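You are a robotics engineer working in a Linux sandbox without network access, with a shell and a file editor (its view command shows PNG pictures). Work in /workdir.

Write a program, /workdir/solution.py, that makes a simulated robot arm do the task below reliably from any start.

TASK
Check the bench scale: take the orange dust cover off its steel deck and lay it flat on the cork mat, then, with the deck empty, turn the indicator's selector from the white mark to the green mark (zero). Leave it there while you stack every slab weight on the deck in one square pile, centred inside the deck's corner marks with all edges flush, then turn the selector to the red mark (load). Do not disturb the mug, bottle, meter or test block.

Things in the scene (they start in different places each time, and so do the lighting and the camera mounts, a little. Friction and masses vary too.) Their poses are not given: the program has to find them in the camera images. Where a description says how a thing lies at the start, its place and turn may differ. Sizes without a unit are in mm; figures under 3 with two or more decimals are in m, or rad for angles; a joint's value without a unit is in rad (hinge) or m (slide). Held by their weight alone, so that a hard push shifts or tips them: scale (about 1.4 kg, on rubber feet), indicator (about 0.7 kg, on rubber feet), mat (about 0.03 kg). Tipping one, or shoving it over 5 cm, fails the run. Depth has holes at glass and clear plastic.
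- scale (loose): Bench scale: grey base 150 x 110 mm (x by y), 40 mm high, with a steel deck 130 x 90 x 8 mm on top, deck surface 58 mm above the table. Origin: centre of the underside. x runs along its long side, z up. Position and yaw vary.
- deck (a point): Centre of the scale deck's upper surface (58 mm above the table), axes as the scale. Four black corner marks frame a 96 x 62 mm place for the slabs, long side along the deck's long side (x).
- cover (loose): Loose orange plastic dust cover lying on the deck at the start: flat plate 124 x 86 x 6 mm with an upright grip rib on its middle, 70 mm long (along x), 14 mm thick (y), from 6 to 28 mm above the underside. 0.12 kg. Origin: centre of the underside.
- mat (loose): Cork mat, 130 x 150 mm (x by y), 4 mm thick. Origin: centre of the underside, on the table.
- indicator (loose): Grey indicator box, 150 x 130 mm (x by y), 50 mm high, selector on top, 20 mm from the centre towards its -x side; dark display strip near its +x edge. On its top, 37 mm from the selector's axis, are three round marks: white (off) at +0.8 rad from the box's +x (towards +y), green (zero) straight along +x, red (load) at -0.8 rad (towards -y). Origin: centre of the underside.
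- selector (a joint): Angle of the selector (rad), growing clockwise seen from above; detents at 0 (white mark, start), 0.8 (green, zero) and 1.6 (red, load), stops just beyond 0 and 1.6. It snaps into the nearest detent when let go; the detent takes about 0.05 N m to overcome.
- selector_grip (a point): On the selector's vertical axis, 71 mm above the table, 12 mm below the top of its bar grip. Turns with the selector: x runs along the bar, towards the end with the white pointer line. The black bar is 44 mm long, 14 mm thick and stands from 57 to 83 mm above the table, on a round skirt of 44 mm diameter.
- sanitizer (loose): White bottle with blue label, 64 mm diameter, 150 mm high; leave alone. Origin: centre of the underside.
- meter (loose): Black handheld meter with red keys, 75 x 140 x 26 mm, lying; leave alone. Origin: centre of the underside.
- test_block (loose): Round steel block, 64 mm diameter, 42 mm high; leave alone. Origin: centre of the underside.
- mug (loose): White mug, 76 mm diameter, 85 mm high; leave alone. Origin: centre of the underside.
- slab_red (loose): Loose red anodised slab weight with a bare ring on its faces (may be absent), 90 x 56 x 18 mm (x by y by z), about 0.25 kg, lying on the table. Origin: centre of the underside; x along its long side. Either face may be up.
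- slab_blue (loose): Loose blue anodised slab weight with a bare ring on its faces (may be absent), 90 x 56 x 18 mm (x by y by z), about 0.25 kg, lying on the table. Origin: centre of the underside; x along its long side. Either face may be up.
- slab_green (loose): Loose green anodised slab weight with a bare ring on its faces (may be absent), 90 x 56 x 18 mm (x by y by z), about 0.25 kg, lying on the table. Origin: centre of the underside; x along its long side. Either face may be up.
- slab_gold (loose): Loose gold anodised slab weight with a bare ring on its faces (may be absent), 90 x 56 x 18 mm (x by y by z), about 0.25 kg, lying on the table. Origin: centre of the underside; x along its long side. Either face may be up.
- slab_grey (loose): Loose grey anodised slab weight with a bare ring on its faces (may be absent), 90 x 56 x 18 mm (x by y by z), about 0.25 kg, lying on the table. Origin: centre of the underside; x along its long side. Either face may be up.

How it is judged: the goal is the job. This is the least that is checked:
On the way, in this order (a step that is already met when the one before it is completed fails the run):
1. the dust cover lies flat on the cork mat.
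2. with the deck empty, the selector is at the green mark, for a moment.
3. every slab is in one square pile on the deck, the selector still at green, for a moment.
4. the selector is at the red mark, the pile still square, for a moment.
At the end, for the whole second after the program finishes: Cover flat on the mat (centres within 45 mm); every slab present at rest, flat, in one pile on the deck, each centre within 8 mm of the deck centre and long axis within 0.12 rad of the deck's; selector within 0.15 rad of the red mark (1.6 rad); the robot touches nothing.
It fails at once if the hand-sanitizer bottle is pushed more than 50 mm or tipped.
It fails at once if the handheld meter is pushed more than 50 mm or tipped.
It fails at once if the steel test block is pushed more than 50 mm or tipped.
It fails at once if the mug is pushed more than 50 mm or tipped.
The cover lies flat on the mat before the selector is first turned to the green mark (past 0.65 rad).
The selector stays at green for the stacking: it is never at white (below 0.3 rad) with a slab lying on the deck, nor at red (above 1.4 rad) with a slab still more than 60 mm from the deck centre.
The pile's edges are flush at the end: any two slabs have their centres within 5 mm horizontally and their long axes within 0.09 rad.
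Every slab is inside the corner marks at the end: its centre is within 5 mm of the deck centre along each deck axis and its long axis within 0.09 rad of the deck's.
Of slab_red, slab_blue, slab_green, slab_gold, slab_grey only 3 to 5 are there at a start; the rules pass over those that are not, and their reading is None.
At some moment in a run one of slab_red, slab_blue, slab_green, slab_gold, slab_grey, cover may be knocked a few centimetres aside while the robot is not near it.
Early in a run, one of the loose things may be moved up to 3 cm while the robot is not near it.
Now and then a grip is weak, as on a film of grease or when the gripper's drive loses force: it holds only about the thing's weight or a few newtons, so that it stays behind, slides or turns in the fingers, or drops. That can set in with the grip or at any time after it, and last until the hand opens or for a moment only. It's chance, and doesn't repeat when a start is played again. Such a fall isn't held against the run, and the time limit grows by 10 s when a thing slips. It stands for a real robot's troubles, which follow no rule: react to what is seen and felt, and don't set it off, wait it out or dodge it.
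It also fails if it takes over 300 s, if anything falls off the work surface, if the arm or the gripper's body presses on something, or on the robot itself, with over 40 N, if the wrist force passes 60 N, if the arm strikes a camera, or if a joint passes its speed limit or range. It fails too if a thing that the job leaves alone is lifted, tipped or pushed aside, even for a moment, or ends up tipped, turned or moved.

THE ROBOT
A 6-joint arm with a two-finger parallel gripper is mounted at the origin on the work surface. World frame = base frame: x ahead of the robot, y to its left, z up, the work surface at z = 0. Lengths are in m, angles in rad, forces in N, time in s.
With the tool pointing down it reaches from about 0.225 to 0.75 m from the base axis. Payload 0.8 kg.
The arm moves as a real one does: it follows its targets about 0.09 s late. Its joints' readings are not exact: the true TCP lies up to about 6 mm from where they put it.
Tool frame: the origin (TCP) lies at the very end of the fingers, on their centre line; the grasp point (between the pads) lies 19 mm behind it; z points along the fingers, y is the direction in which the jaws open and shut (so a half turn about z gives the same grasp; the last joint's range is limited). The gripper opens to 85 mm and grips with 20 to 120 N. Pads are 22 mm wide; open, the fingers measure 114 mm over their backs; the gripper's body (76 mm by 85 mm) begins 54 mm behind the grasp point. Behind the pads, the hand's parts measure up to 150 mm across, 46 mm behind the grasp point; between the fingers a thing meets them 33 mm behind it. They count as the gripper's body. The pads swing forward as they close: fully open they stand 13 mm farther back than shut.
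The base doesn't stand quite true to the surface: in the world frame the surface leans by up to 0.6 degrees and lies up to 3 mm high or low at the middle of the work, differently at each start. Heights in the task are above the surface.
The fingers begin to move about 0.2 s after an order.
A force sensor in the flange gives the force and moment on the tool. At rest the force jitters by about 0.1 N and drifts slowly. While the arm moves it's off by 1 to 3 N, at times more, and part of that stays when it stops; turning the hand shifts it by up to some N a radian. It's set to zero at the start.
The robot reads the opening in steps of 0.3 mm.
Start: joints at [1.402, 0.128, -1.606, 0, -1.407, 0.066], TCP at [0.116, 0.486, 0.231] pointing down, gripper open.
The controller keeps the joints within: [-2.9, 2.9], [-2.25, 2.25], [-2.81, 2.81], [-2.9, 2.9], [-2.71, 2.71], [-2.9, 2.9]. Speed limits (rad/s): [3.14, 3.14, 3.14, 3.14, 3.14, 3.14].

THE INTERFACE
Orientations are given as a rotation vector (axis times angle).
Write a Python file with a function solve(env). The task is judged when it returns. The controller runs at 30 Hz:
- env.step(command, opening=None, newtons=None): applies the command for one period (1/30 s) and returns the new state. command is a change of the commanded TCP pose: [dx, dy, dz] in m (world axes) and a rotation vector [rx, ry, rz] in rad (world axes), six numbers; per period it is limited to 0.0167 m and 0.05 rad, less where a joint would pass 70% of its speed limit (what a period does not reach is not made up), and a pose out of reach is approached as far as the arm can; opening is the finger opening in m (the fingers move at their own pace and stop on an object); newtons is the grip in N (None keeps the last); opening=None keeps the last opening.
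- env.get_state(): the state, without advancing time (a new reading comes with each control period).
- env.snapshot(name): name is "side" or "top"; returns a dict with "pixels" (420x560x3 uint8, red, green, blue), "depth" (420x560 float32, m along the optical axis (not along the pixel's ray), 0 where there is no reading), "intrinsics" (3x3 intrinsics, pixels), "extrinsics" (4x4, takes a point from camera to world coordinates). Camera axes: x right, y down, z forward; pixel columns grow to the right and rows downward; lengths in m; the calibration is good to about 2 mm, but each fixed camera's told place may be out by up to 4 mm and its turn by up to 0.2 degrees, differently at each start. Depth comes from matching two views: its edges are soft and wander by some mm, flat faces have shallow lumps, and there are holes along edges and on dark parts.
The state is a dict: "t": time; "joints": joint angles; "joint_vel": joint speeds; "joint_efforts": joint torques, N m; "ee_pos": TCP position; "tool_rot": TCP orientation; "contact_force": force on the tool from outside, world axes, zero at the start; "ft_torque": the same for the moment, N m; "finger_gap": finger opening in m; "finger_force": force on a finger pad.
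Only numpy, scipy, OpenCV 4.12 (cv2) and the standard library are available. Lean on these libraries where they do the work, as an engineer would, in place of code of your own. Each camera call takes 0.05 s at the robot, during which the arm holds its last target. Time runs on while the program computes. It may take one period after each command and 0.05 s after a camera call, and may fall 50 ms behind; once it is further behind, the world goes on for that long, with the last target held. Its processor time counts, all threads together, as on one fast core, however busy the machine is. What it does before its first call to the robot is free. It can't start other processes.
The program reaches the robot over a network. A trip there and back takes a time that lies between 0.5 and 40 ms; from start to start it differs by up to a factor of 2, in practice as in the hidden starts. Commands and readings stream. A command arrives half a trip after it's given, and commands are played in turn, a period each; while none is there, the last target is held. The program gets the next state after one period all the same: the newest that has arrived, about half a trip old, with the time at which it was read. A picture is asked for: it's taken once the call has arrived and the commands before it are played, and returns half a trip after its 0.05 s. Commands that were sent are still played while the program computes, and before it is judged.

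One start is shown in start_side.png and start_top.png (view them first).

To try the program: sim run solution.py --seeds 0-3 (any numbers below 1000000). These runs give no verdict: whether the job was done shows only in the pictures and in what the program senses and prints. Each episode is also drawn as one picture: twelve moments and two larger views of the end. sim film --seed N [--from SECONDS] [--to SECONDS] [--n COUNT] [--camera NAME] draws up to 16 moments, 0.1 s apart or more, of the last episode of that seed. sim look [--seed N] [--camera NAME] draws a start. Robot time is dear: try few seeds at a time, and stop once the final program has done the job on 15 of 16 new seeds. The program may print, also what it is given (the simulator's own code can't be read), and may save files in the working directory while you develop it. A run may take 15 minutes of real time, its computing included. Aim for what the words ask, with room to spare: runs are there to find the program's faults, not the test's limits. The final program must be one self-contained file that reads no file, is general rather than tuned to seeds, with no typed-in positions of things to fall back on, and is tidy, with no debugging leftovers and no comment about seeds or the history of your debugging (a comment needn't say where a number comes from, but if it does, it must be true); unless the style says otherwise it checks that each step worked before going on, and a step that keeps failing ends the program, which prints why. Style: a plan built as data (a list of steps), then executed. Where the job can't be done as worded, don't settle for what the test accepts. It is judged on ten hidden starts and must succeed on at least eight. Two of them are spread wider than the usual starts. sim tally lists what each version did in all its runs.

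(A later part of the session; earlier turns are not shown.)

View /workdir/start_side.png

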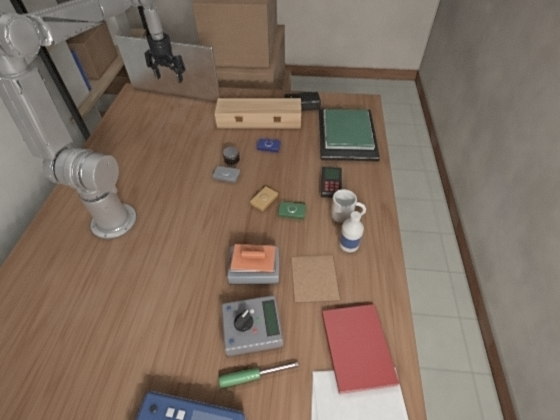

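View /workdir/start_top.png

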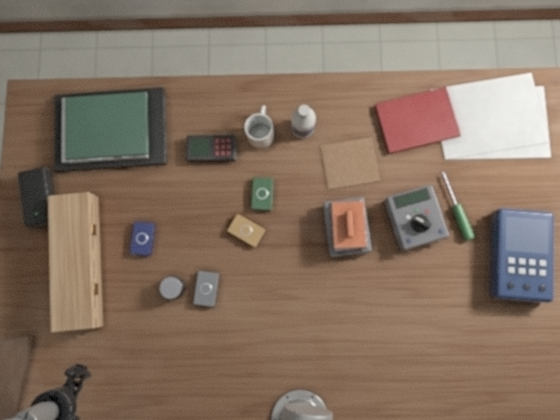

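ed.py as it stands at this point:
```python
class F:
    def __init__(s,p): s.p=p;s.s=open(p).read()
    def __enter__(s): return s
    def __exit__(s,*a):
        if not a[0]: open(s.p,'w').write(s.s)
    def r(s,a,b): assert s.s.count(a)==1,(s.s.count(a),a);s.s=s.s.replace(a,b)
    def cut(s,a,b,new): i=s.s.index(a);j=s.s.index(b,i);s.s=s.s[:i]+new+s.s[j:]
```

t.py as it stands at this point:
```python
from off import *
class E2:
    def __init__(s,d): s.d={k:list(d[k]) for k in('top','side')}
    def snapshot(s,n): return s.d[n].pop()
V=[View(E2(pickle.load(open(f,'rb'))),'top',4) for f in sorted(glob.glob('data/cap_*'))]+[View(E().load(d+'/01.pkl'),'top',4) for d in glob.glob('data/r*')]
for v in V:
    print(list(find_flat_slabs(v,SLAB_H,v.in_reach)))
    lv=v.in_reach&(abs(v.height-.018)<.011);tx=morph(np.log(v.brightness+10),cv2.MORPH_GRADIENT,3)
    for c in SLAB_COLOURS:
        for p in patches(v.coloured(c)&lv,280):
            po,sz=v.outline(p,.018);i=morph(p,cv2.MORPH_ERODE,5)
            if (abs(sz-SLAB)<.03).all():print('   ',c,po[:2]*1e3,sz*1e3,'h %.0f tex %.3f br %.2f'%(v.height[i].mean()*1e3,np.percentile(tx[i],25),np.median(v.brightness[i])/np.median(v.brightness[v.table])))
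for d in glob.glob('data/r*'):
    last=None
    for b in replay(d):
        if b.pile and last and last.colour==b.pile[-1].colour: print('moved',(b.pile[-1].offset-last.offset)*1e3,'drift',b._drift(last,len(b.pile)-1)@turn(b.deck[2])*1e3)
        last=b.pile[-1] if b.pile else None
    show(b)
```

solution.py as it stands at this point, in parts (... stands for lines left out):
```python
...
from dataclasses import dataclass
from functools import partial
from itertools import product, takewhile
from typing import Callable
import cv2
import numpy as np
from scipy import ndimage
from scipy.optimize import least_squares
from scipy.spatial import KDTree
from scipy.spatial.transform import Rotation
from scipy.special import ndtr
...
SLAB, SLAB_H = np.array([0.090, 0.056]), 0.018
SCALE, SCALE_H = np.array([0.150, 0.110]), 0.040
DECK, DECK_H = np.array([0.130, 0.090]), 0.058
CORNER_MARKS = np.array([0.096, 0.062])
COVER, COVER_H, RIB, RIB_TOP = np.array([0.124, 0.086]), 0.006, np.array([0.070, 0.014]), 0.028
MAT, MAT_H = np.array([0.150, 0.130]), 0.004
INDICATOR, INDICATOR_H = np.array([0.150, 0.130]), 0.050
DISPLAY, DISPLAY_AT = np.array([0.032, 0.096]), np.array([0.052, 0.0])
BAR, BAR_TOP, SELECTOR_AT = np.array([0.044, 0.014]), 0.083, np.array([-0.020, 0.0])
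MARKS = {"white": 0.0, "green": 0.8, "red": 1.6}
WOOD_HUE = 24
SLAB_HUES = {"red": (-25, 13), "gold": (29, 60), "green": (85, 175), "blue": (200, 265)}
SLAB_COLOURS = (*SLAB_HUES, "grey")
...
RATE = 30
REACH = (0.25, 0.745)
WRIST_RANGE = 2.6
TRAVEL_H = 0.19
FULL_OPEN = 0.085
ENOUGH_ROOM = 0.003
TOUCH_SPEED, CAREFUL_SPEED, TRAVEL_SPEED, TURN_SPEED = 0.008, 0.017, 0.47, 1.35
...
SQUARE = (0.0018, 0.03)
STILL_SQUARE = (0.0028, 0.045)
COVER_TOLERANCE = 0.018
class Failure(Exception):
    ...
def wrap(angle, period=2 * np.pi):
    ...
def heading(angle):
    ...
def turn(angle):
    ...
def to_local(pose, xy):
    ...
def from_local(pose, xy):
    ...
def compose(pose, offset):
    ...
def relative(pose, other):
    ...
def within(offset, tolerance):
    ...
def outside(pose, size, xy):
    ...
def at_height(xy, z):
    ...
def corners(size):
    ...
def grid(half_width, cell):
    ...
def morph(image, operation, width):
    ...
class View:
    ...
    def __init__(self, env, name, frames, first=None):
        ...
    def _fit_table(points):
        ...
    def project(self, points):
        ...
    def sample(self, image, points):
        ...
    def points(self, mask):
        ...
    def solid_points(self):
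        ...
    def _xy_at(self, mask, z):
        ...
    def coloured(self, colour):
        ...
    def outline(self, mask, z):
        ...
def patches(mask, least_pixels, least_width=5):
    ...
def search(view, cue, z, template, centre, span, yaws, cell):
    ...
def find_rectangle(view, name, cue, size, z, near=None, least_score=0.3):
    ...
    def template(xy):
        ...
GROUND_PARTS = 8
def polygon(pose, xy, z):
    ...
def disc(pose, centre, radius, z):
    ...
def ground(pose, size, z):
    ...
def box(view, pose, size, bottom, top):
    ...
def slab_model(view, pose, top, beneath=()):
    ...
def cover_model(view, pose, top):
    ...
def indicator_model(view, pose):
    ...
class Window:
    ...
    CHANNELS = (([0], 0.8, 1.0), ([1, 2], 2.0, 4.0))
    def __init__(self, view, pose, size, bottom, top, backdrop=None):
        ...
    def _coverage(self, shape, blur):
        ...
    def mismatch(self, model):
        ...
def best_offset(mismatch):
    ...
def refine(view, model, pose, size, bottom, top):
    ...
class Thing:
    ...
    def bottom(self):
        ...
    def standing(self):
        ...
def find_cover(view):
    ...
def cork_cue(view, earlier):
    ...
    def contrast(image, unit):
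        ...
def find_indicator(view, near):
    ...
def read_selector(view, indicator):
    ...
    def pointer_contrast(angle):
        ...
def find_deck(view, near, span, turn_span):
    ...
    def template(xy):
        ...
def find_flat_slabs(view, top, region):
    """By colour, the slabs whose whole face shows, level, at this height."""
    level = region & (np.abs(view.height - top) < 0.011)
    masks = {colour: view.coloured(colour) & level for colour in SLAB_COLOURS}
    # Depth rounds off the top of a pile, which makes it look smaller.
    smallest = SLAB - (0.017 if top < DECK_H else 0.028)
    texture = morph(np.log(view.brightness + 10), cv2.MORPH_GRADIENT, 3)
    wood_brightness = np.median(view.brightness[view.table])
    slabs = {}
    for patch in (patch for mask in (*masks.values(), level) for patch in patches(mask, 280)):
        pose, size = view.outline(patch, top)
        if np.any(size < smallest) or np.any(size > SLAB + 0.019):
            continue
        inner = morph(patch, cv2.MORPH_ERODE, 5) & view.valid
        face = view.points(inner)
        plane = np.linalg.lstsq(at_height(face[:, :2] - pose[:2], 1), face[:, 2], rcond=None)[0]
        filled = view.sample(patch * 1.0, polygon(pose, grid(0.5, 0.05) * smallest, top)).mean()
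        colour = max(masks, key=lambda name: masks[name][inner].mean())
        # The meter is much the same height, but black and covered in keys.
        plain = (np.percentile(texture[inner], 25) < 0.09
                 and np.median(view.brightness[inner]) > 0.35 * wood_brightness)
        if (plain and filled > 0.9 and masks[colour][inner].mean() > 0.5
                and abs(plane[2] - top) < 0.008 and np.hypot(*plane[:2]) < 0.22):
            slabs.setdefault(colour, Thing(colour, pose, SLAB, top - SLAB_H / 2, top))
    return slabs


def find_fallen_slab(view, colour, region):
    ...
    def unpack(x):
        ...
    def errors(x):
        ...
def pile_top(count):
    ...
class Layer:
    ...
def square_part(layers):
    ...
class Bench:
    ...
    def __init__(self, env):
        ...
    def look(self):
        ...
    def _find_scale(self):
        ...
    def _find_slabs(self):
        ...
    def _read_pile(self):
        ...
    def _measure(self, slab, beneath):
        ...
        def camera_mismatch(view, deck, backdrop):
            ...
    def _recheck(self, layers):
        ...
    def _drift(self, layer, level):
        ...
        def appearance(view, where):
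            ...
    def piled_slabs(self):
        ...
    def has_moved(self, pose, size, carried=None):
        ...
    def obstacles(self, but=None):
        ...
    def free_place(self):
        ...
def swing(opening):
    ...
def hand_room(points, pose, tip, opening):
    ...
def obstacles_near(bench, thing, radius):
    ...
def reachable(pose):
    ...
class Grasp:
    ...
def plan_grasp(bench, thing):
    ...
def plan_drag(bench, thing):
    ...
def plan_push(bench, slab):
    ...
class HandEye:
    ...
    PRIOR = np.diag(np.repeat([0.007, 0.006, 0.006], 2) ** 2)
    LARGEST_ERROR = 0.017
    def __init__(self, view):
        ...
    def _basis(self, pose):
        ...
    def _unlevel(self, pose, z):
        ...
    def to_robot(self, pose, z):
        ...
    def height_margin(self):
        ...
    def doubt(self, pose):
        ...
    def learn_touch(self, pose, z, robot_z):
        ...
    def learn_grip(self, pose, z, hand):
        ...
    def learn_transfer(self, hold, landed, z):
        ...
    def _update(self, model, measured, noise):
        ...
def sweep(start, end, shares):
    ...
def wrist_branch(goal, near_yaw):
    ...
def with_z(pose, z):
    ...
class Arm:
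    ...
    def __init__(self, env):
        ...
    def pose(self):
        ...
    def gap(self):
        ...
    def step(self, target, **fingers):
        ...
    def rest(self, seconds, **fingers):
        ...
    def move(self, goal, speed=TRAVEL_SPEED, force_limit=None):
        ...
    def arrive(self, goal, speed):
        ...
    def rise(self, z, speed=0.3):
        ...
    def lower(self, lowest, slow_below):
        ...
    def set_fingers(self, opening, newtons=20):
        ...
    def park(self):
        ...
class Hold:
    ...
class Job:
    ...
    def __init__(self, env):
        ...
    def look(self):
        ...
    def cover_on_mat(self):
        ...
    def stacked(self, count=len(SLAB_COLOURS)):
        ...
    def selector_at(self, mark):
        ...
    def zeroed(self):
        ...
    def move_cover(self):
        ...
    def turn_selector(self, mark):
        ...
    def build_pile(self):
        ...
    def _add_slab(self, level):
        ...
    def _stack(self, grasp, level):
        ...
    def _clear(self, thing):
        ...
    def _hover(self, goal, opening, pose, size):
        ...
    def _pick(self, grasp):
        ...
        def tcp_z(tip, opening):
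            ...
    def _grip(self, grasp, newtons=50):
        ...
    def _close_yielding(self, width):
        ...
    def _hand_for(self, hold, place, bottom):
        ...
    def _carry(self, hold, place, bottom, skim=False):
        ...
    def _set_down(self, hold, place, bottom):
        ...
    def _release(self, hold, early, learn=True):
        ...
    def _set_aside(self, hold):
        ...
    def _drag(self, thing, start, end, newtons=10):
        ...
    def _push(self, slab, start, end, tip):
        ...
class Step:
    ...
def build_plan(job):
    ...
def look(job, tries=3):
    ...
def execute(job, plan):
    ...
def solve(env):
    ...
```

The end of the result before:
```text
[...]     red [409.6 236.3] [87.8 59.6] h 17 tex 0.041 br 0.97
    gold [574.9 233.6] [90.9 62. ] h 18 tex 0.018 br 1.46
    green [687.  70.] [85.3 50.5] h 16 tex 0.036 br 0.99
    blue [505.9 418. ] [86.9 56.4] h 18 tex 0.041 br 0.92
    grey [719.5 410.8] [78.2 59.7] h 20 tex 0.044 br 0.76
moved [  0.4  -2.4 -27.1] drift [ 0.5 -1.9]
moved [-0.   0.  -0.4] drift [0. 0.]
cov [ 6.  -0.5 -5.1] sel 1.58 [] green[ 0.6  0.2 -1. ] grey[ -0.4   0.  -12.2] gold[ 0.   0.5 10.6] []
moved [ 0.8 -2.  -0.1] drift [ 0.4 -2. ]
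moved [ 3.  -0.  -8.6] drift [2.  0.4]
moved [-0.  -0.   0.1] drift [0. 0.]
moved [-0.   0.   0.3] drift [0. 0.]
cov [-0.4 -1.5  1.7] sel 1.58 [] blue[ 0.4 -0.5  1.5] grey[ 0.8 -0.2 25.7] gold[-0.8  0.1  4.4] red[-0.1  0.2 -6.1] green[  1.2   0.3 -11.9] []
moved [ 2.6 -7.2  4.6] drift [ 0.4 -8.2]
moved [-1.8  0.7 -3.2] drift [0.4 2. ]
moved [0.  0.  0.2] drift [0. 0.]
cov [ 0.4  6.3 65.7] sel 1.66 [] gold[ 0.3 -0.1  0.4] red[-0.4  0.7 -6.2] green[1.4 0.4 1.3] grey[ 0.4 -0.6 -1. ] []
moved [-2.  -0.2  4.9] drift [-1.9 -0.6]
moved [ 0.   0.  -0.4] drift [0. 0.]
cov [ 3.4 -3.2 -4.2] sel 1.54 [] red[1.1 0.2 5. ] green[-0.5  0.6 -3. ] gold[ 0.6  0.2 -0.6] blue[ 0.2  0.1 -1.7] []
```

```bash
cd /workdir; python3 - <<'E'
from ed import F
with F('src/a.py') as f:
    f.r("        if (plain and filled","""        around = polygon(pose, border, top)
        stands_free = (view.sample(view.height, around) < top - 0.008).mean() > 0.75
        if (plain and stands_free and filled""")
    f.r("    slabs = {}\n","    border = grid(0.5, 1 / 32)\n    border = border[np.abs(border).max(-1) == 0.5] * (SLAB + 0.03)\n    slabs = {}\n")
E
sh mk; sed -i '/^for d in glob.glob(.data.r/,$d' t.py; sed -i "s/if (abs(sz-SLAB)<.03).all():print(/bd=grid(.5,1\/32);bd=bd[abs(bd).max(-1)==.5]*(SLAB+.03)\n            if (abs(sz-SLAB)<.03).all():print('%.2f'%(v.sample(v.height,polygon(po,bd,.018))<.01).mean(),/" t.py; python3 t.py | cut -c1-45 | awk '!/^1.00/'; awk 'length>100' solution.py; wc -l solution.py; sed -n '/^def pile_top/,$p' solution.py | head -330
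```

```bash
cd /workdir; sed -n '/^class Hold/,$p' solution.py
```

```text
['red', 'gold', 'blue', 'grey']
0.55     grey [726.6 413.1] [97.8 56.3] h 22 
['red', 'gold', 'blue', 'grey']
0.53     red [ 801.9 -221.9] [117.4  47.7] h 
0.87     red [776.7 214. ] [61.2 56.2] h 26 t
0.59     grey [724.5 414.7] [81.9 46.8] h 17 
['red', 'gold', 'green', 'blue', 'grey']
0.91     red [777.6 248.6] [60.5 55.1] h 23 t
0.55     grey [719.2 425.4] [92.6 53.7] h 19 
['red', 'gold', 'green', 'grey']
0.55     grey [727.9 411.3] [82.4 50.4] h 20 
['gold', 'green', 'grey']
0.90     gold [728.1 -36.7] [93.8 65.7] h 18 
0.57     grey [724.3 415.2] [85.8 50.1] h 18 
['red', 'gold', 'green', 'blue', 'grey']
0.54     grey [723.5 418.4] [102.2  59.3] h 1
['red', 'gold', 'green', 'grey']
0.59     grey [725.3 413.4] [78.9 45.2] h 18 
['red', 'gold', 'green', 'blue']
0.55     grey [719.5 410.8] [78.2 59.7] h 20 
                and np.all(outside(swept, np.array([length, size[1]]) + fall, points[:, :2]) > berth)
            self._stack(min(grasps, key=lambda g: g.room < 1.5 * self.hand_eye.doubt(g.hand)), level)
1373 solution.py
def pile_top(count):
    return DECK_H + count * SLAB_H


@dataclass
class Layer:
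    """A slab in the pile, as last measured while it was the top one."""
    colour: str
    offset: np.ndarray  # from the deck
    side: View
    square: bool


def square_part(layers):
    return list(takewhile(lambda layer: layer.square, layers))


class Bench:
    """What is where, as of the last look."""

    def __init__(self, env):
        self.env = env
        self.top = self.side = None
        self.cover = self.mat = self.indicator = self.selector = None
        self.scale = self.deck = self.side_deck = self.clutter = self.cork = None
        self.deck_empty = False
        self.backdrops = None   # both cameras' views of the empty deck
        self.colours = set()    # of all slabs seen so far
        self.loose = {}         # slabs flat on the table
        self.pile = []          # layers, from the deck up
        self.fallen = []        # slabs that are in neither place
        self.nudges = 0         # corrections made to the top slab

    def look(self):
        top = self.top = View(self.env, "top", 4, self.top)
        self.side = View(self.env, "side", 3, self.side)
        self.cover = find_cover(top)
        self.cork = cork_cue(top, self.cork)
        self.mat = find_rectangle(top, "mat", self.cork, MAT, MAT_H, self.mat, least_score=0.15)
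        self.indicator = find_indicator(top, self.indicator)
        self.selector = read_selector(top, self.indicator)
        self._find_scale()
        self._find_slabs()

    def _find_scale(self):
        top, side = self.top, self.side
        self.scale = find_rectangle(top, "scale", (top.height > 0.028) | ~top.valid, SCALE, SCALE_H,
                                    self.cover.pose if self.scale is None else self.scale)
        surface = polygon(self.scale, grid(0.45, 0.03) * DECK, DECK_H)
        covered = (top.height > DECK_H + 0.012) | top.coloured("orange")
        self.deck_empty = top.sample(covered * 1.0, surface).mean() < 0.05
        if self.deck_empty:
            self.backdrops = top, side
            self.deck = find_deck(top, self.scale, 0.010, 0.15)
            self.side_deck = find_deck(side, self.deck, 0.022, 0)
            disagreement = relative(self.deck, self.side_deck)[2]
            self.deck[2] = self.side_deck[2] = self.deck[2] + disagreement / 2

    def _find_slabs(self):
        top = self.top
        self.loose = find_flat_slabs(top, SLAB_H, top.in_reach)
        self.colours |= set(self.loose)
        self.pile = [] if self.deck_empty else self._read_pile()
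        off_scale = outside(self.scale, SCALE, top.xy) > 0.006
        missing = self.colours - set(self.loose) - {layer.colour for layer in self.pile}
        if not missing:
            clutter = top.raised & (outside(self.scale, SCALE, top.xy) > 0.015)
            for slab in self.loose.values():
                clutter &= outside(slab.pose, SLAB, top.xy) > 0.012
            self.clutter = morph(top.height * clutter, cv2.MORPH_DILATE, 5)
        beneath = np.where(off_scale, self.clutter, DECK_H)
        region = top.in_reach & (top.height > beneath + 0.011)
        strays = [slab for colour in sorted(missing)
                  if (slab := find_fallen_slab(top, colour, region))]
        self.fallen = [slab for slab in strays if not slab.flat]
        self.loose |= {slab.name: slab for slab in strays if slab.flat}
        for slab in self.loose.values():
            slab.pose = refine(top, partial(slab_model, top=SLAB_H), slab.pose, SLAB, 0, SLAB_H)

    def _read_pile(self):
        """Measure the top slab; check that those beneath it have stayed where they were."""
        if self.deck is None:
            return []
        known = [layer for layer in self.pile if layer.colour not in self.loose]
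        region = outside(self.deck, SCALE, self.top.xy) < 0.03
        for count in range(len(known) + 1, 0, -1):
            beneath = known[:count - 1]
            for slab in find_flat_slabs(self.top, pile_top(count), region).values():
                if slab.name not in [layer.colour for layer in beneath]:
                    return self._recheck(beneath) + [self._measure(slab, beneath)]
        return square_part(self._recheck(known))

    def _measure(self, slab, beneath):
        """Fit the top slab in both cameras, in each against that camera's idea of the deck."""
        def camera_mismatch(view, deck, backdrop):
            pose = compose(deck, offset)
            window = Window(view, pose, SLAB + 0.018, slab.bottom - 0.004, slab.top, backdrop)
            faces = [face for level, layer in enumerate(beneath)
                     for face in box(view, compose(deck, layer.offset), SLAB,
                                     pile_top(level), pile_top(level + 1))]
            return lambda x: window.mismatch(slab_model(view, compose(pose, x), slab.top, faces))

        offset = relative(self.deck, slab.pose)
        for _ in range(2):
            top = camera_mismatch(self.top, self.deck, self.backdrops[0])
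            side = camera_mismatch(self.side, self.side_deck, self.backdrops[1])
            offset = compose(offset, best_offset(lambda x: np.r_[top(x), side(x)]))
        passed = any(layer.square and layer.colour == slab.name for layer in self.pile)
        tolerance = STILL_SQUARE if passed or self.nudges >= 2 else SQUARE
        return Layer(slab.name, offset, self.side, within(offset, tolerance))

    def _recheck(self, layers):
        for level, layer in enumerate(layers):
            drift = self._drift(layer, level) @ turn(self.deck[2])
            layer.square &= not drift.any() or np.hypot(*(layer.offset[:2] + drift)) < 0.004
        return layers

    def _drift(self, layer, level):
        """How far a covered slab has moved, by matching its flanks in the side camera."""
        pose, bottom = compose(self.side_deck, layer.offset), pile_top(level)
        faces = box(self.side, pose, SLAB, bottom - 0.004, bottom + 0.010)[:-1]
        u, v = np.meshgrid(np.linspace(-0.08, 1.08, 36), np.linspace(0, 1, 5))
        points = np.vstack([a + np.outer(u, b - a) + np.outer(v, d - a) for a, b, _, d in faces
                            if abs(np.cross(b - a, d - a) @ (self.side.eye - a)) > 0.0002])
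        shifts = grid(0.04, 0.002).reshape(-1, 2)

        def appearance(view, where):
            logs = np.log([view.sample(channel, where) + 10 for channel in cv2.split(view.rgb)])
            return logs - 0.75 * logs.mean(0)

        change = (appearance(self.side, points + at_height(shifts, 0)[:, None])
                  - appearance(layer.side, points[None]))
        costs = np.abs(change).mean((0, 2))
        costs[~shifts.any(1)] *= 0.8    # a shift must match clearly better than none
        return shifts[costs.argmin()]

    def piled_slabs(self):
        return [Thing(layer.colour, compose(self.deck, layer.offset), SLAB,
                     pile_top(level + 0.5), pile_top(level + 1))
                for level, layer in enumerate(self.pile)]

    def has_moved(self, pose, size, carried=None):
        """Whether a thing has left its place since the last look. The arm may be in view: it
        can only hide things, whereas a vacated place shows as lower than it was."""
        for name, before in (("top", self.top), ("side", self.side)):
            now = View(self.env, name, 2, before)
            vacated = (now.valid & (now.height < before.height - 0.011)
                       & (outside(pose, size, before.xy) < 0.01) & before.raised)
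            if carried:
                vacated &= outside(carried.pose, carried.size, before.xy) > 0.025
            if morph(vacated, cv2.MORPH_OPEN, 4).sum() > 30:
                return True
        return False

    def obstacles(self, but=None):
        """Points on top of all that stands on the table, but for the thing of this name.
        Things of known shape are taken from their poses, the rest from depth."""
        scale = self.scale if self.deck is None else self.deck
        things = [self.cover, *self.loose.values(), *self.piled_slabs(), *self.fallen]
        seen = self.top.solid_points()
        seen = seen[outside(scale, SCALE, seen[:, :2]) > 0.015]
        for thing in things:
            seen = seen[(outside(thing.pose, thing.size, seen[:, :2]) > 0.015)
                        | (seen[:, 2] > thing.top + 0.012)]
        boxes = [(scale, SCALE, SCALE_H), (scale, DECK, DECK_H)]
        boxes += [(thing.pose, thing.size, thing.top) for thing in things if thing.name != but]
        face = grid(0.5, 1 / 32).reshape(-1, 2)
        return np.vstack([seen] + [polygon(pose, face * size, top) for pose, size, top in boxes])

    def free_place(self):
        """The bare patch of table nearest the scale that has room for a slab and the hand."""
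        places = self.top.xy[::4, ::4][self.top.table[::4, ::4]]
        radius = np.hypot(*places.T)
        room = KDTree(self.obstacles()[:, :2]).query(places, distance_upper_bound=0.11)[0]
        places = places[(room > 0.11) & (radius > REACH[0] + 0.04) & (radius < REACH[1] - 0.05)
                        & (outside(self.mat, MAT, places) > 0.07)]
        if not len(places):
            raise Failure("no room on the table to put a slab down")
        return np.r_[places[np.hypot(*(places - self.scale[:2]).T).argmin()], self.scale[2]]


# ---------------------------------------------------------------- room for the hand

def swing(opening):
    """How far the fingertips stand behind the TCP at this opening."""
    return np.interp(opening, [0, 0.030, 0.056, 0.070, 0.085], [0, 0.0004, 0.0041, 0.0076, 0.013])


def hand_room(points, pose, tip, opening):
    """Least gap between the points and the hand, come straight down to this tip height."""
    finger, widest, tcp = opening / 2 + 0.0145, 0.064 + 0.13 * opening, tip - swing(opening)
    parts = np.array([[0.012, finger, tip],                       # half x, half y, lowest z
                      [0.020, finger + 0.008, tip + 0.030],
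                      [0.020, (finger + widest) / 2 + 0.004, tcp + 0.045],
                      [0.020, widest, tcp + 0.056],
                      [0.040, 0.043, tcp + 0.071]])
    points = points[np.hypot(*(points[:, :2] - pose[:2]).T) < 0.11]
    local = np.c_[np.abs(to_local(pose, points[:, :2])), points[:, 2]]
    beyond = (local[:, None] - parts) * [1, 1, -1]
    gaps = np.linalg.norm(np.maximum(beyond, 0), axis=-1) + np.minimum(beyond.max(-1), 0)
    return gaps.min(initial=0.03)


def obstacles_near(bench, thing, radius):
    points = bench.obstacles(but=thing.name)
    return points[np.hypot(*(points[:, :2] - thing.pose[:2]).T) < radius]


def reachable(pose):
    return REACH[0] < np.hypot(*pose[:2]) < REACH[1]


@dataclass
class Grasp:
    thing: Thing
    width: float            # between the pads, once gripped
    hand: np.ndarray        # pose of the hand
    tip: float              # height of the fingertips, once gripped
    opening: float
    careful_below: float    # tip height under which the hand might meet something
    floor: float | None     # height of a level surface under the fingers to take a touch from
    room: float             # least gap between the hand and anything


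def plan_grasp(bench, thing):
    """The grip across a slab, or the cover's rib, that leaves most room round the fingers."""
    points = obstacles_near(bench, thing, 0.13)
    on_scale = outside(bench.scale, DECK, thing.pose[:2]) < 0
    if on_scale:
        points = points[points[:, 2] > max(thing.bottom, DECK_H) + 0.011]
    (length, width), tips = thing.size, [thing.bottom + 0.003]
    floor = 0.0 if thing.flat and not on_scale else None
    if thing.name == "cover":
        (length, width), tips = RIB, [thing.bottom + COVER_H + 0.004]
        floor = DECK_H + COVER_H if thing.flat and on_scale else None
    elif not thing.flat:
        support = pile_top(len(bench.pile) * (thing.middle > pile_top(len(bench.pile))))
        lowest = max(thing.bottom, support * on_scale) + 0.003
        tips = np.maximum(thing.middle + np.array([-0.006, 0.002]), lowest)
    reach = length / 2 - 0.005 if thing.flat else length / 4
    options = []
    for along, across, spare, tip in product(np.linspace(-reach, reach, 9),
                                             np.linspace(-0.009, 0.009, 7),
                                             (0.008, 0.014, 0.020, 0.029, 0.040), tips):
        gap = min(width, SLAB[1] + 0.01)
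        opening = min(gap + spare, FULL_OPEN)
        play = (opening - gap) / 2 - abs(across)
        if play > ENOUGH_ROOM:
            hand = compose(thing.pose, [along, across, 0])
            room = min(hand_room(points, hand, tip, opening), play)
            merit = (min(room, 0.012) + 0.05 * room - 0.12 * abs(along) - 0.05 * abs(across)
                     - 0.3 * tip - max(np.hypot(*hand[:2]) - REACH[1], 0))
            options.append((merit, room, hand, tip, opening))
    _, room, hand, tip, opening = max(options, key=lambda option: option[0])
    careful_below = max(thing.top, tip) + (0 if thing.flat else 0.015)
    while hand_room(points, hand, careful_below, opening) < 0.006:
        careful_below += 0.005
    return Grasp(thing, width, hand, tip, opening, careful_below, floor, room)


def plan_drag(bench, thing):
    """The shortest slide, under shut fingers pressed on its top, that takes a flat but hemmed-in
    thing to where it can be gripped: (start pose, end pose) of the hand, or None."""
    points = obstacles_near(bench, thing, 0.25)
    least_gaps = np.minimum(outside(thing.pose, thing.size, points[:, :2]) - 0.002, 0.012)
    least_gaps[outside(bench.scale, SCALE, points[:, :2]) < 0.006] = -0.005
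    for length in (0.025, 0.04, 0.06, 0.09, 0.12):
        options = []
        for direction in at_height(heading(np.arange(16) * np.pi / 8), 0):
            route = thing.pose + np.outer(np.linspace(0, length, 5), direction)
            room = hand_room(points, route[-1], thing.bottom, FULL_OPEN)
            if room < 0.008 or not reachable(route[-1]) or any(
                    np.any(outside(pose, thing.size, points[:, :2]) < least_gaps)
                    for pose in route[1:]):
                continue
            for yaw in np.arange(6) * np.pi / 6:
                stops = route[::2] + 0.014 * direction + [0, 0, yaw]
                gap = min(hand_room(points, pose, thing.top, 0) for pose in stops)
                if gap > ENOUGH_ROOM:
                    options.append((gap + room, stops[0], stops[-1]))
        if options:
            return max(options, key=lambda option: option[0])[1:]
    return None


def plan_push(bench, slab):
    """The shortest straight push with shut fingers that topples a standing slab, or slides a
    leaning or hemmed-in one into the open: (start pose, end pose, tip height), or None."""
    points = obstacles_near(bench, slab, 0.3)
    # The slab may graze the scale; everything else gets a wide berth.
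    berth = np.where(outside(bench.scale, SCALE, points[:, :2]) < 0.006, -0.02, 0.015)
    for finger_room, length, quarter, jaws in product((0.05, 0), np.arange(0.04, 0.19, 0.02),
                                                      range(4), (0, np.pi / 2)):
        lane = slab.pose + [0, 0, quarter * np.pi / 2]
        size = np.roll(slab.size, quarter)
        topples = slab.standing and size[0] < size[1]
        tip = slab.top - 0.012 if topples else slab.bottom + 0.007
        fall = [slab.top - slab.bottom if topples else 0, 0]
        goal = compose(lane, [length + fall[0] / 2, 0, 0])
        wanted = size + fall + np.roll([0, finger_room], quarter)
        swept = compose(lane, [(length + size[0] + fall[0]) / 2, 0, 0])
        stops = [compose(lane, [x - size[0] / 2 - 0.014, 0, jaws])
                 for x in np.linspace(-0.016, length, 8)]
        if (all(map(reachable, (*stops, goal)))
                and np.all(outside(goal, wanted, points[:, :2]) > 0.012)
                and np.all(outside(swept, np.array([length, size[1]]) + fall, points[:, :2]) > berth)
                and all(hand_room(points, pose, tip, 0) > 0 for pose in stops)):
            return stops[0], stops[-1], tip
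    return None


# ---------------------------------------------------------------- the robot

class HandEye:
    """Where the robot must go to be at a place on the bench. The horizontal error is a linear
    field, learnt by a Kalman filter from where things land; heights are learnt by touch."""

    PRIOR = np.diag(np.repeat([0.007, 0.006, 0.006], 2) ** 2)
    LARGEST_ERROR = 0.017

    def __init__(self, view):
        self.pivot, self.lean = view.pivot, view.lean
        self.error, self.covariance = np.zeros(6), self.PRIOR.copy()
        self.touches = []

    def _basis(self, pose):
        return np.kron(np.r_[1, pose[:2] - self.pivot[:2]], np.eye(2))

    def _unlevel(self, pose, z):
        return self.pivot + self.lean.apply(np.r_[pose[:2], z] - self.pivot)
```

```text
class Hold:
    """A thing in the hand, with the hand poses at which it was gripped and released."""
    thing: Thing
    gripped: np.ndarray
    released: np.ndarray | None = None


class Job:
    """The actions and tests that the plan is made of."""

    def __init__(self, env):
        self.arm, self.bench = Arm(env), Bench(env)
        self.hand_eye = None
        self.last_transfer = None   # the hold on a thing that was just moved without slipping

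    def look(self):
        bench = self.bench
        self.arm.park()
        bench.look()
        self.hand_eye = self.hand_eye or HandEye(bench.top)
        hold, self.last_transfer = self.last_transfer, None
        name = hold and hold.thing.name
        if name == "cover":
            self.hand_eye.learn_transfer(hold, bench.cover.pose, MAT_H)
        elif bench.pile and name == bench.pile[-1].colour:
            self.hand_eye.learn_transfer(hold, compose(bench.deck, bench.pile[-1].offset),
                                         pile_top(len(bench.pile) - 1))

    # Tests.

    def cover_on_mat(self):
        cover = self.bench.cover
        return (cover.flat and cover.top < DECK_H
                and within(relative(self.bench.mat, cover.pose), (COVER_TOLERANCE, 0.5)))

    def stacked(self, count=len(SLAB_COLOURS)):
        return len(square_part(self.bench.pile)) >= min(count, max(len(self.bench.colours), 3))

    def selector_at(self, mark):
        return abs(self.bench.selector - MARKS[mark]) < 0.25

    def zeroed(self):
        return self.selector_at("green") or self.selector_at("red") and self.stacked()

    # Actions.

    def move_cover(self):
        bench = self.bench
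        grasp = plan_grasp(bench, bench.cover)
        if grasp.room <= 0:
            if not self._clear(bench.cover):
                raise Failure("no room for the hand at the cover")
            return
        points = bench.obstacles(but="cover")
        place = max((compose(bench.mat, [0, shift, 0]) for shift in (0, -0.01, 0.01)),
                    key=lambda pose: min(hand_room(points, pose, MAT_H + COVER_H, 0.04), 0.02))
        hold = self._pick(grasp)
        self._carry(hold, place, MAT_H)
        self._release(hold, self._set_down(hold, place, MAT_H), learn=hold.thing.flat)

    def turn_selector(self, mark):
        arm, bench = self.arm, self.bench
        if self.selector_at("white") and not bench.deck_empty:
            raise Failure("the deck is not empty")
        detent = min(MARKS.values(), key=lambda angle: abs(angle - bench.selector))
        twist = detent - MARKS[mark]
        bar = compose(bench.indicator, np.r_[SELECTOR_AT, MARKS["green"] - detent])
        goal = self.hand_eye.to_robot(bar, BAR_TOP - 0.018)
        goal = wrist_branch(goal, np.arctan2(goal[1], goal[0]) - twist / 2)
        self._hover(with_z(goal, goal[2] + 0.024), 0.044, bench.indicator, INDICATOR)
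        if arm.lower(goal[2], goal[2]) is not None:
            raise Failure("the fingers met something above the selector")
        try:
            self._close_yielding(BAR[1])
            if abs(arm.gap - BAR[1]) > 0.005:
                raise Failure("the fingers missed the selector's bar")
            self.hand_eye.learn_grip(bar, BAR_TOP, arm.pose)
            watched = (bench.deck, SCALE) if mark == "red" else (bench.cover.pose, COVER)
            if bench.has_moved(*watched):
                raise Failure("the bench has changed since it was checked")
            arm.move(arm.target + [0, 0, 0, twist])
            arm.rest(0.2)
        finally:
            arm.set_fingers(0.044)

    def build_pile(self):
        """Do the one thing that the pile needs next."""
        bench = self.bench
        piled, square = bench.piled_slabs(), len(square_part(bench.pile))
        for slab in sorted(bench.fallen, key=lambda slab: -slab.top):
            if self._clear(slab):
                return
            if slab.top > DECK_H:
                raise Failure(f"no room for the fingers at the {slab.name} slab")
        if len(piled) > square + 1:
            self._set_aside(self._pick(plan_grasp(bench, piled[-1])))
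        elif len(piled) > square:
            self._stack(plan_grasp(bench, piled[-1]), square)
            bench.nudges += 1
        else:
            bench.nudges = 0
            self._add_slab(square)

    def _add_slab(self, level):
        bench = self.bench
        # Slabs beside the scale go first, while the pile is low; grey is hard to see on the deck.
        slabs = sorted(bench.loose.values(), key=lambda slab: (
            slab.name == "grey" and level == 0, outside(bench.deck, SLAB, slab.pose[:2])))
        grasps = [grasp for slab in slabs if (grasp := plan_grasp(bench, slab)).room > ENOUGH_ROOM]
        if grasps:
            self._stack(min(grasps, key=lambda g: g.room < 1.5 * self.hand_eye.doubt(g.hand)), level)
        elif not any(self._clear(slab) for slab in slabs):
            raise Failure("the next slab cannot be seen, or there is no room for the fingers")

    def _stack(self, grasp, level):
        bench = self.bench
        hold = self._pick(grasp)
        nudge = within(relative(bench.deck, grasp.thing.pose), (0.015, np.pi))
        self._carry(hold, bench.deck, pile_top(level), skim=nudge)
        if not nudge and bench.has_moved(bench.deck, SCALE, carried=grasp.thing):
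            self._set_aside(hold)
            raise Failure("the pile moved while the slab was on its way")
        early = self._set_down(hold, bench.deck, pile_top(level))
        if early > 0.014:
            self.arm.rise(self.arm.target[2] + 0.03)
            self._set_aside(hold)
            raise Failure("the slab touched the pile too early")
        self._release(hold, early)

    def _clear(self, thing):
        """Get a thing flat on the open table, to be picked up there; False if there is no way."""
        bench = self.bench
        grasp = plan_grasp(bench, thing)
        low = thing.bottom < SCALE_H / 2
        awkward = thing.roll > 0.5 or thing.standing or grasp.room <= ENOUGH_ROOM
        if low and thing.flat and (drag := plan_drag(bench, thing)):
            print(f"  {thing.name}: dragging it clear")
            self._drag(thing, *drag)
        elif low and awkward and (push := plan_push(bench, thing)):
            print(f"  {thing.name}: pushing it clear")
            self._push(thing, *push)
        elif grasp.room > -ENOUGH_ROOM or not low:
            print(f"  {thing.name}: lifting it clear")
            self._set_aside(self._pick(grasp))
        else:
            return False
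        return True

    # Movements.

    def _hover(self, goal, opening, pose, size):
        """Bring the empty hand over a thing and check that it is still there."""
        self.arm.rest(0, opening=opening)
        self.arm.move(with_z(goal, max(goal[2], TRAVEL_H)))
        if self.bench.has_moved(pose, size):
            raise Failure("it moved while the arm was on its way")
        self.arm.arrive(goal, speed=0.25)

    def _pick(self, grasp):
        arm, hand_eye, margin = self.arm, self.hand_eye, self.hand_eye.height_margin

        def tcp_z(tip, opening):
            return hand_eye.to_robot(grasp.hand, tip - swing(opening))[2]

        goal = hand_eye.to_robot(grasp.hand, grasp.thing.bottom)
        goal = wrist_branch(goal, self.bench.scale[2])
        self._hover(with_z(goal, tcp_z(grasp.careful_below + margin, grasp.opening)),
                    grasp.opening, grasp.thing.pose, grasp.thing.size)
        if grasp.floor is None:
            z = tcp_z(grasp.tip, grasp.width)
            touch = arm.lower(z, z)
            if touch is not None:
                if touch > z + 0.008:
                    raise Failure("the fingers met something on the way down")
                z = touch + swing(grasp.opening) - swing(grasp.width) + 0.001
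        else:
            expected = tcp_z(grasp.floor, grasp.opening)
            touch = arm.lower(expected - margin - 0.004, expected + margin - 0.002)
            if touch is None or touch > expected + margin + 0.002:
                raise Failure("the fingers did not come down beside it")
            hand_eye.learn_touch(grasp.hand, grasp.floor - swing(grasp.opening), touch)
            z = tcp_z(grasp.tip, grasp.width)
        arm.move(with_z(arm.target, z), speed=0.1)
        self._grip(grasp)
        return Hold(grasp.thing, arm.pose)

    def _grip(self, grasp, newtons=50):
        arm = self.arm
        for _ in range(2):
            arm.set_fingers(0, newtons)
            fits = arm.gap > 0.01 and (abs(arm.gap - grasp.width) < 0.005 or not grasp.thing.flat)
            if fits and arm.state["finger_force"] > newtons / 2:
                arm.newtons, arm.slipped = newtons, False
                return
            print(f"  poor grip: {arm.state['finger_force']:.0f} N at {arm.gap * 1000:.0f} mm")
            arm.set_fingers(grasp.opening)
        raise Failure("the fingers got no firm grip")

    def _close_yielding(self, width):
        """Close on a fixed thing, letting the hand give way to the finger that touches first."""
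        arm = self.arm
        across = heading(arm.target[3] + np.pi / 2)
        unloaded = arm.rest(0.25)
        for opening in np.arange(arm.gap - 0.008, width - 0.006, -0.0004):
            push = (arm.state["contact_force"] - unloaded)[:2] @ across
            give = np.clip((push - np.clip(push, -1, 1)) * 0.0001, -0.0003, 0.0003)
            arm.step(arm.target + np.r_[give * across, 0, 0], opening=opening, newtons=20)
        arm.set_fingers(0)

    def _hand_for(self, hold, place, bottom):
        """The hand pose that sets the held thing down at this place and height."""
        start = self.hand_eye.to_robot(hold.thing.pose, hold.thing.bottom)
        along = (hold.gripped - start)[:2] @ heading(hold.gripped[3])
        goal = wrist_branch(self.hand_eye.to_robot(place, bottom), hold.gripped[3])
        return goal + np.r_[along * heading(goal[3]), hold.gripped[2] - start[2], 0]

    def _carry(self, hold, place, bottom, skim=False):
        """Take the thing over a place, high enough to clear all even if it turns in the fingers."""
        arm = self.arm
        goal = self._hand_for(hold, place, bottom)
        z = goal[2] + 0.005
        if not skim:
            points = self.bench.obstacles(but=hold.thing.name)
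            path = KDTree(sweep(arm.target, goal, np.linspace(0, 1, 30))[:, :2])
            beneath = path.query(points[:, :2], distance_upper_bound=0.085)[0] < 0.085
            highest = points[beneath, 2].max(initial=bottom)
            z = self.hand_eye.to_robot(place, min(highest + 0.04, TRAVEL_H))[2]
            z = max(z, goal[2] + 0.03, hold.gripped[2] + 0.03)
        arm.rise(z, speed=0.2)
        arm.arrive(with_z(goal, arm.target[2]), speed=0.3)

    def _set_down(self, hold, place, bottom):
        """Lower the thing until it is borne; returns how much too high that happened."""
        arm, margin = self.arm, self.hand_eye.height_margin
        goal = self._hand_for(hold, place, bottom)
        if arm.target[2] > goal[2] + 0.055:
            arm.arrive(with_z(goal, goal[2] + 0.045), speed=0.2)
        arm.lower(goal[2] - (margin + 0.002 if bottom > MAT_H else 0.03), goal[2] + margin - 0.002)
        arm.rest(0.15)
        return arm.target[2] - goal[2]

    def _release(self, hold, early, learn=True):
        """Let go. If the thing sat firmly all the way, its landing will teach HandEye."""
        arm = self.arm
        hold.released = arm.pose
        firm = abs(early) < self.hand_eye.height_margin and not arm.slipped
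        if firm and learn:
            self.last_transfer = hold
        elif learn:
            print(f"  {hold.thing.name}: may have shifted in the fingers")
        arm.set_fingers(min(arm.gap + 0.028, FULL_OPEN))

    def _set_aside(self, hold):
        place = self.bench.free_place()
        self._carry(hold, place, 0)
        self._release(hold, self._set_down(hold, place, 0), learn=False)

    def _drag(self, thing, start, end, newtons=10):
        arm, margin = self.arm, self.hand_eye.height_margin + 0.004
        start = wrist_branch(self.hand_eye.to_robot(start, thing.top), self.bench.scale[2])
        self._hover(with_z(start, start[2] + margin), 0, thing.pose, thing.size)
        unloaded = arm.rest(0.2)
        if arm.lower(start[2] - margin, start[2] + margin) is None:
            raise Failure("the fingers did not find its top")
        way = (self.hand_eye.to_robot(end, thing.top) - start)[:2]
        count = int(np.hypot(*way) / CAREFUL_SPEED * RATE)
        for stride in [np.zeros(2)] * RATE + [way / count] * count:
            force = arm.state["contact_force"] - unloaded
            if np.linalg.norm(force) > 3 * newtons:
                raise Failure("the hand met too much resistance")
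            arm.step(arm.target + np.r_[stride, (force[2] - newtons) * 0.000015, 0])

    def _push(self, slab, start, end, tip):
        arm = self.arm
        start = wrist_branch(self.hand_eye.to_robot(start, tip), self.bench.scale[2])
        self._hover(with_z(start, start[2] - tip + max(slab.top, DECK_H) + 0.01), 0,
                    slab.pose, slab.size)
        touch = arm.lower(start[2], start[2])
        if touch is not None and touch > start[2] + 0.005:
            raise Failure("the fingers met something on the way down")
        start[2] = start[2] if touch is None else touch + 0.003
        arm.rise(start[2])
        end = self.hand_eye.to_robot(end, tip)
        try:
            arm.move(np.r_[end[:2], start[2:]], speed=0.04, force_limit=12)
        finally:
            back = start - arm.target
            arm.move(arm.target + back * 0.008 / max(np.linalg.norm(back), 0.008))


# ---------------------------------------------------------------- the plan

@dataclass
class Step:
    name: str
    action: Callable[[], None]
    done: Callable[[], bool]
    tries: int


def build_plan(job):
    return [
        Step("lay the cover on the mat", job.move_cover, job.cover_on_mat, 6),
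        Step("turn the selector to green", partial(job.turn_selector, "green"), job.zeroed, 5),
        *(Step(f"stack slab {count}", job.build_pile, partial(job.stacked, count), 9)
          for count in range(1, len(SLAB_COLOURS) + 1)),
        Step("turn the selector to red", partial(job.turn_selector, "red"),
             partial(job.selector_at, "red"), 5),
    ]


def look(job, tries=3):
    for left in reversed(range(tries)):
        try:
            return job.look()
        except Failure:
            if not left:
                raise


def execute(job, plan):
    reason = None
    look(job)
    while step := next((step for step in plan if not step.done()), None):
        if not step.tries:
            raise Failure(f"could not {step.name}: {reason}")
        step.tries -= 1
        print(f"{job.arm.state['t']:5.1f} s: {step.name}")
        try:
            step.action()
            reason = "the result did not pass its check"
        except Failure as failure:
            reason = str(failure)
            print(f"  {reason}")
            if job.arm.newtons:
                raise
        look(job)


def solve(env):
    job = Job(env)
    try:
        execute(job, build_plan(job))
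    except Failure as failure:
        print(f"Stopped: {failure}.")
        return
    print("Done. Offsets from the deck (mm, mm, mrad):", "; ".join(
        "{} {:.1f} {:.1f} {:.0f}".format(layer.colour, *layer.offset * 1000)
        for layer in job.bench.pile))
```

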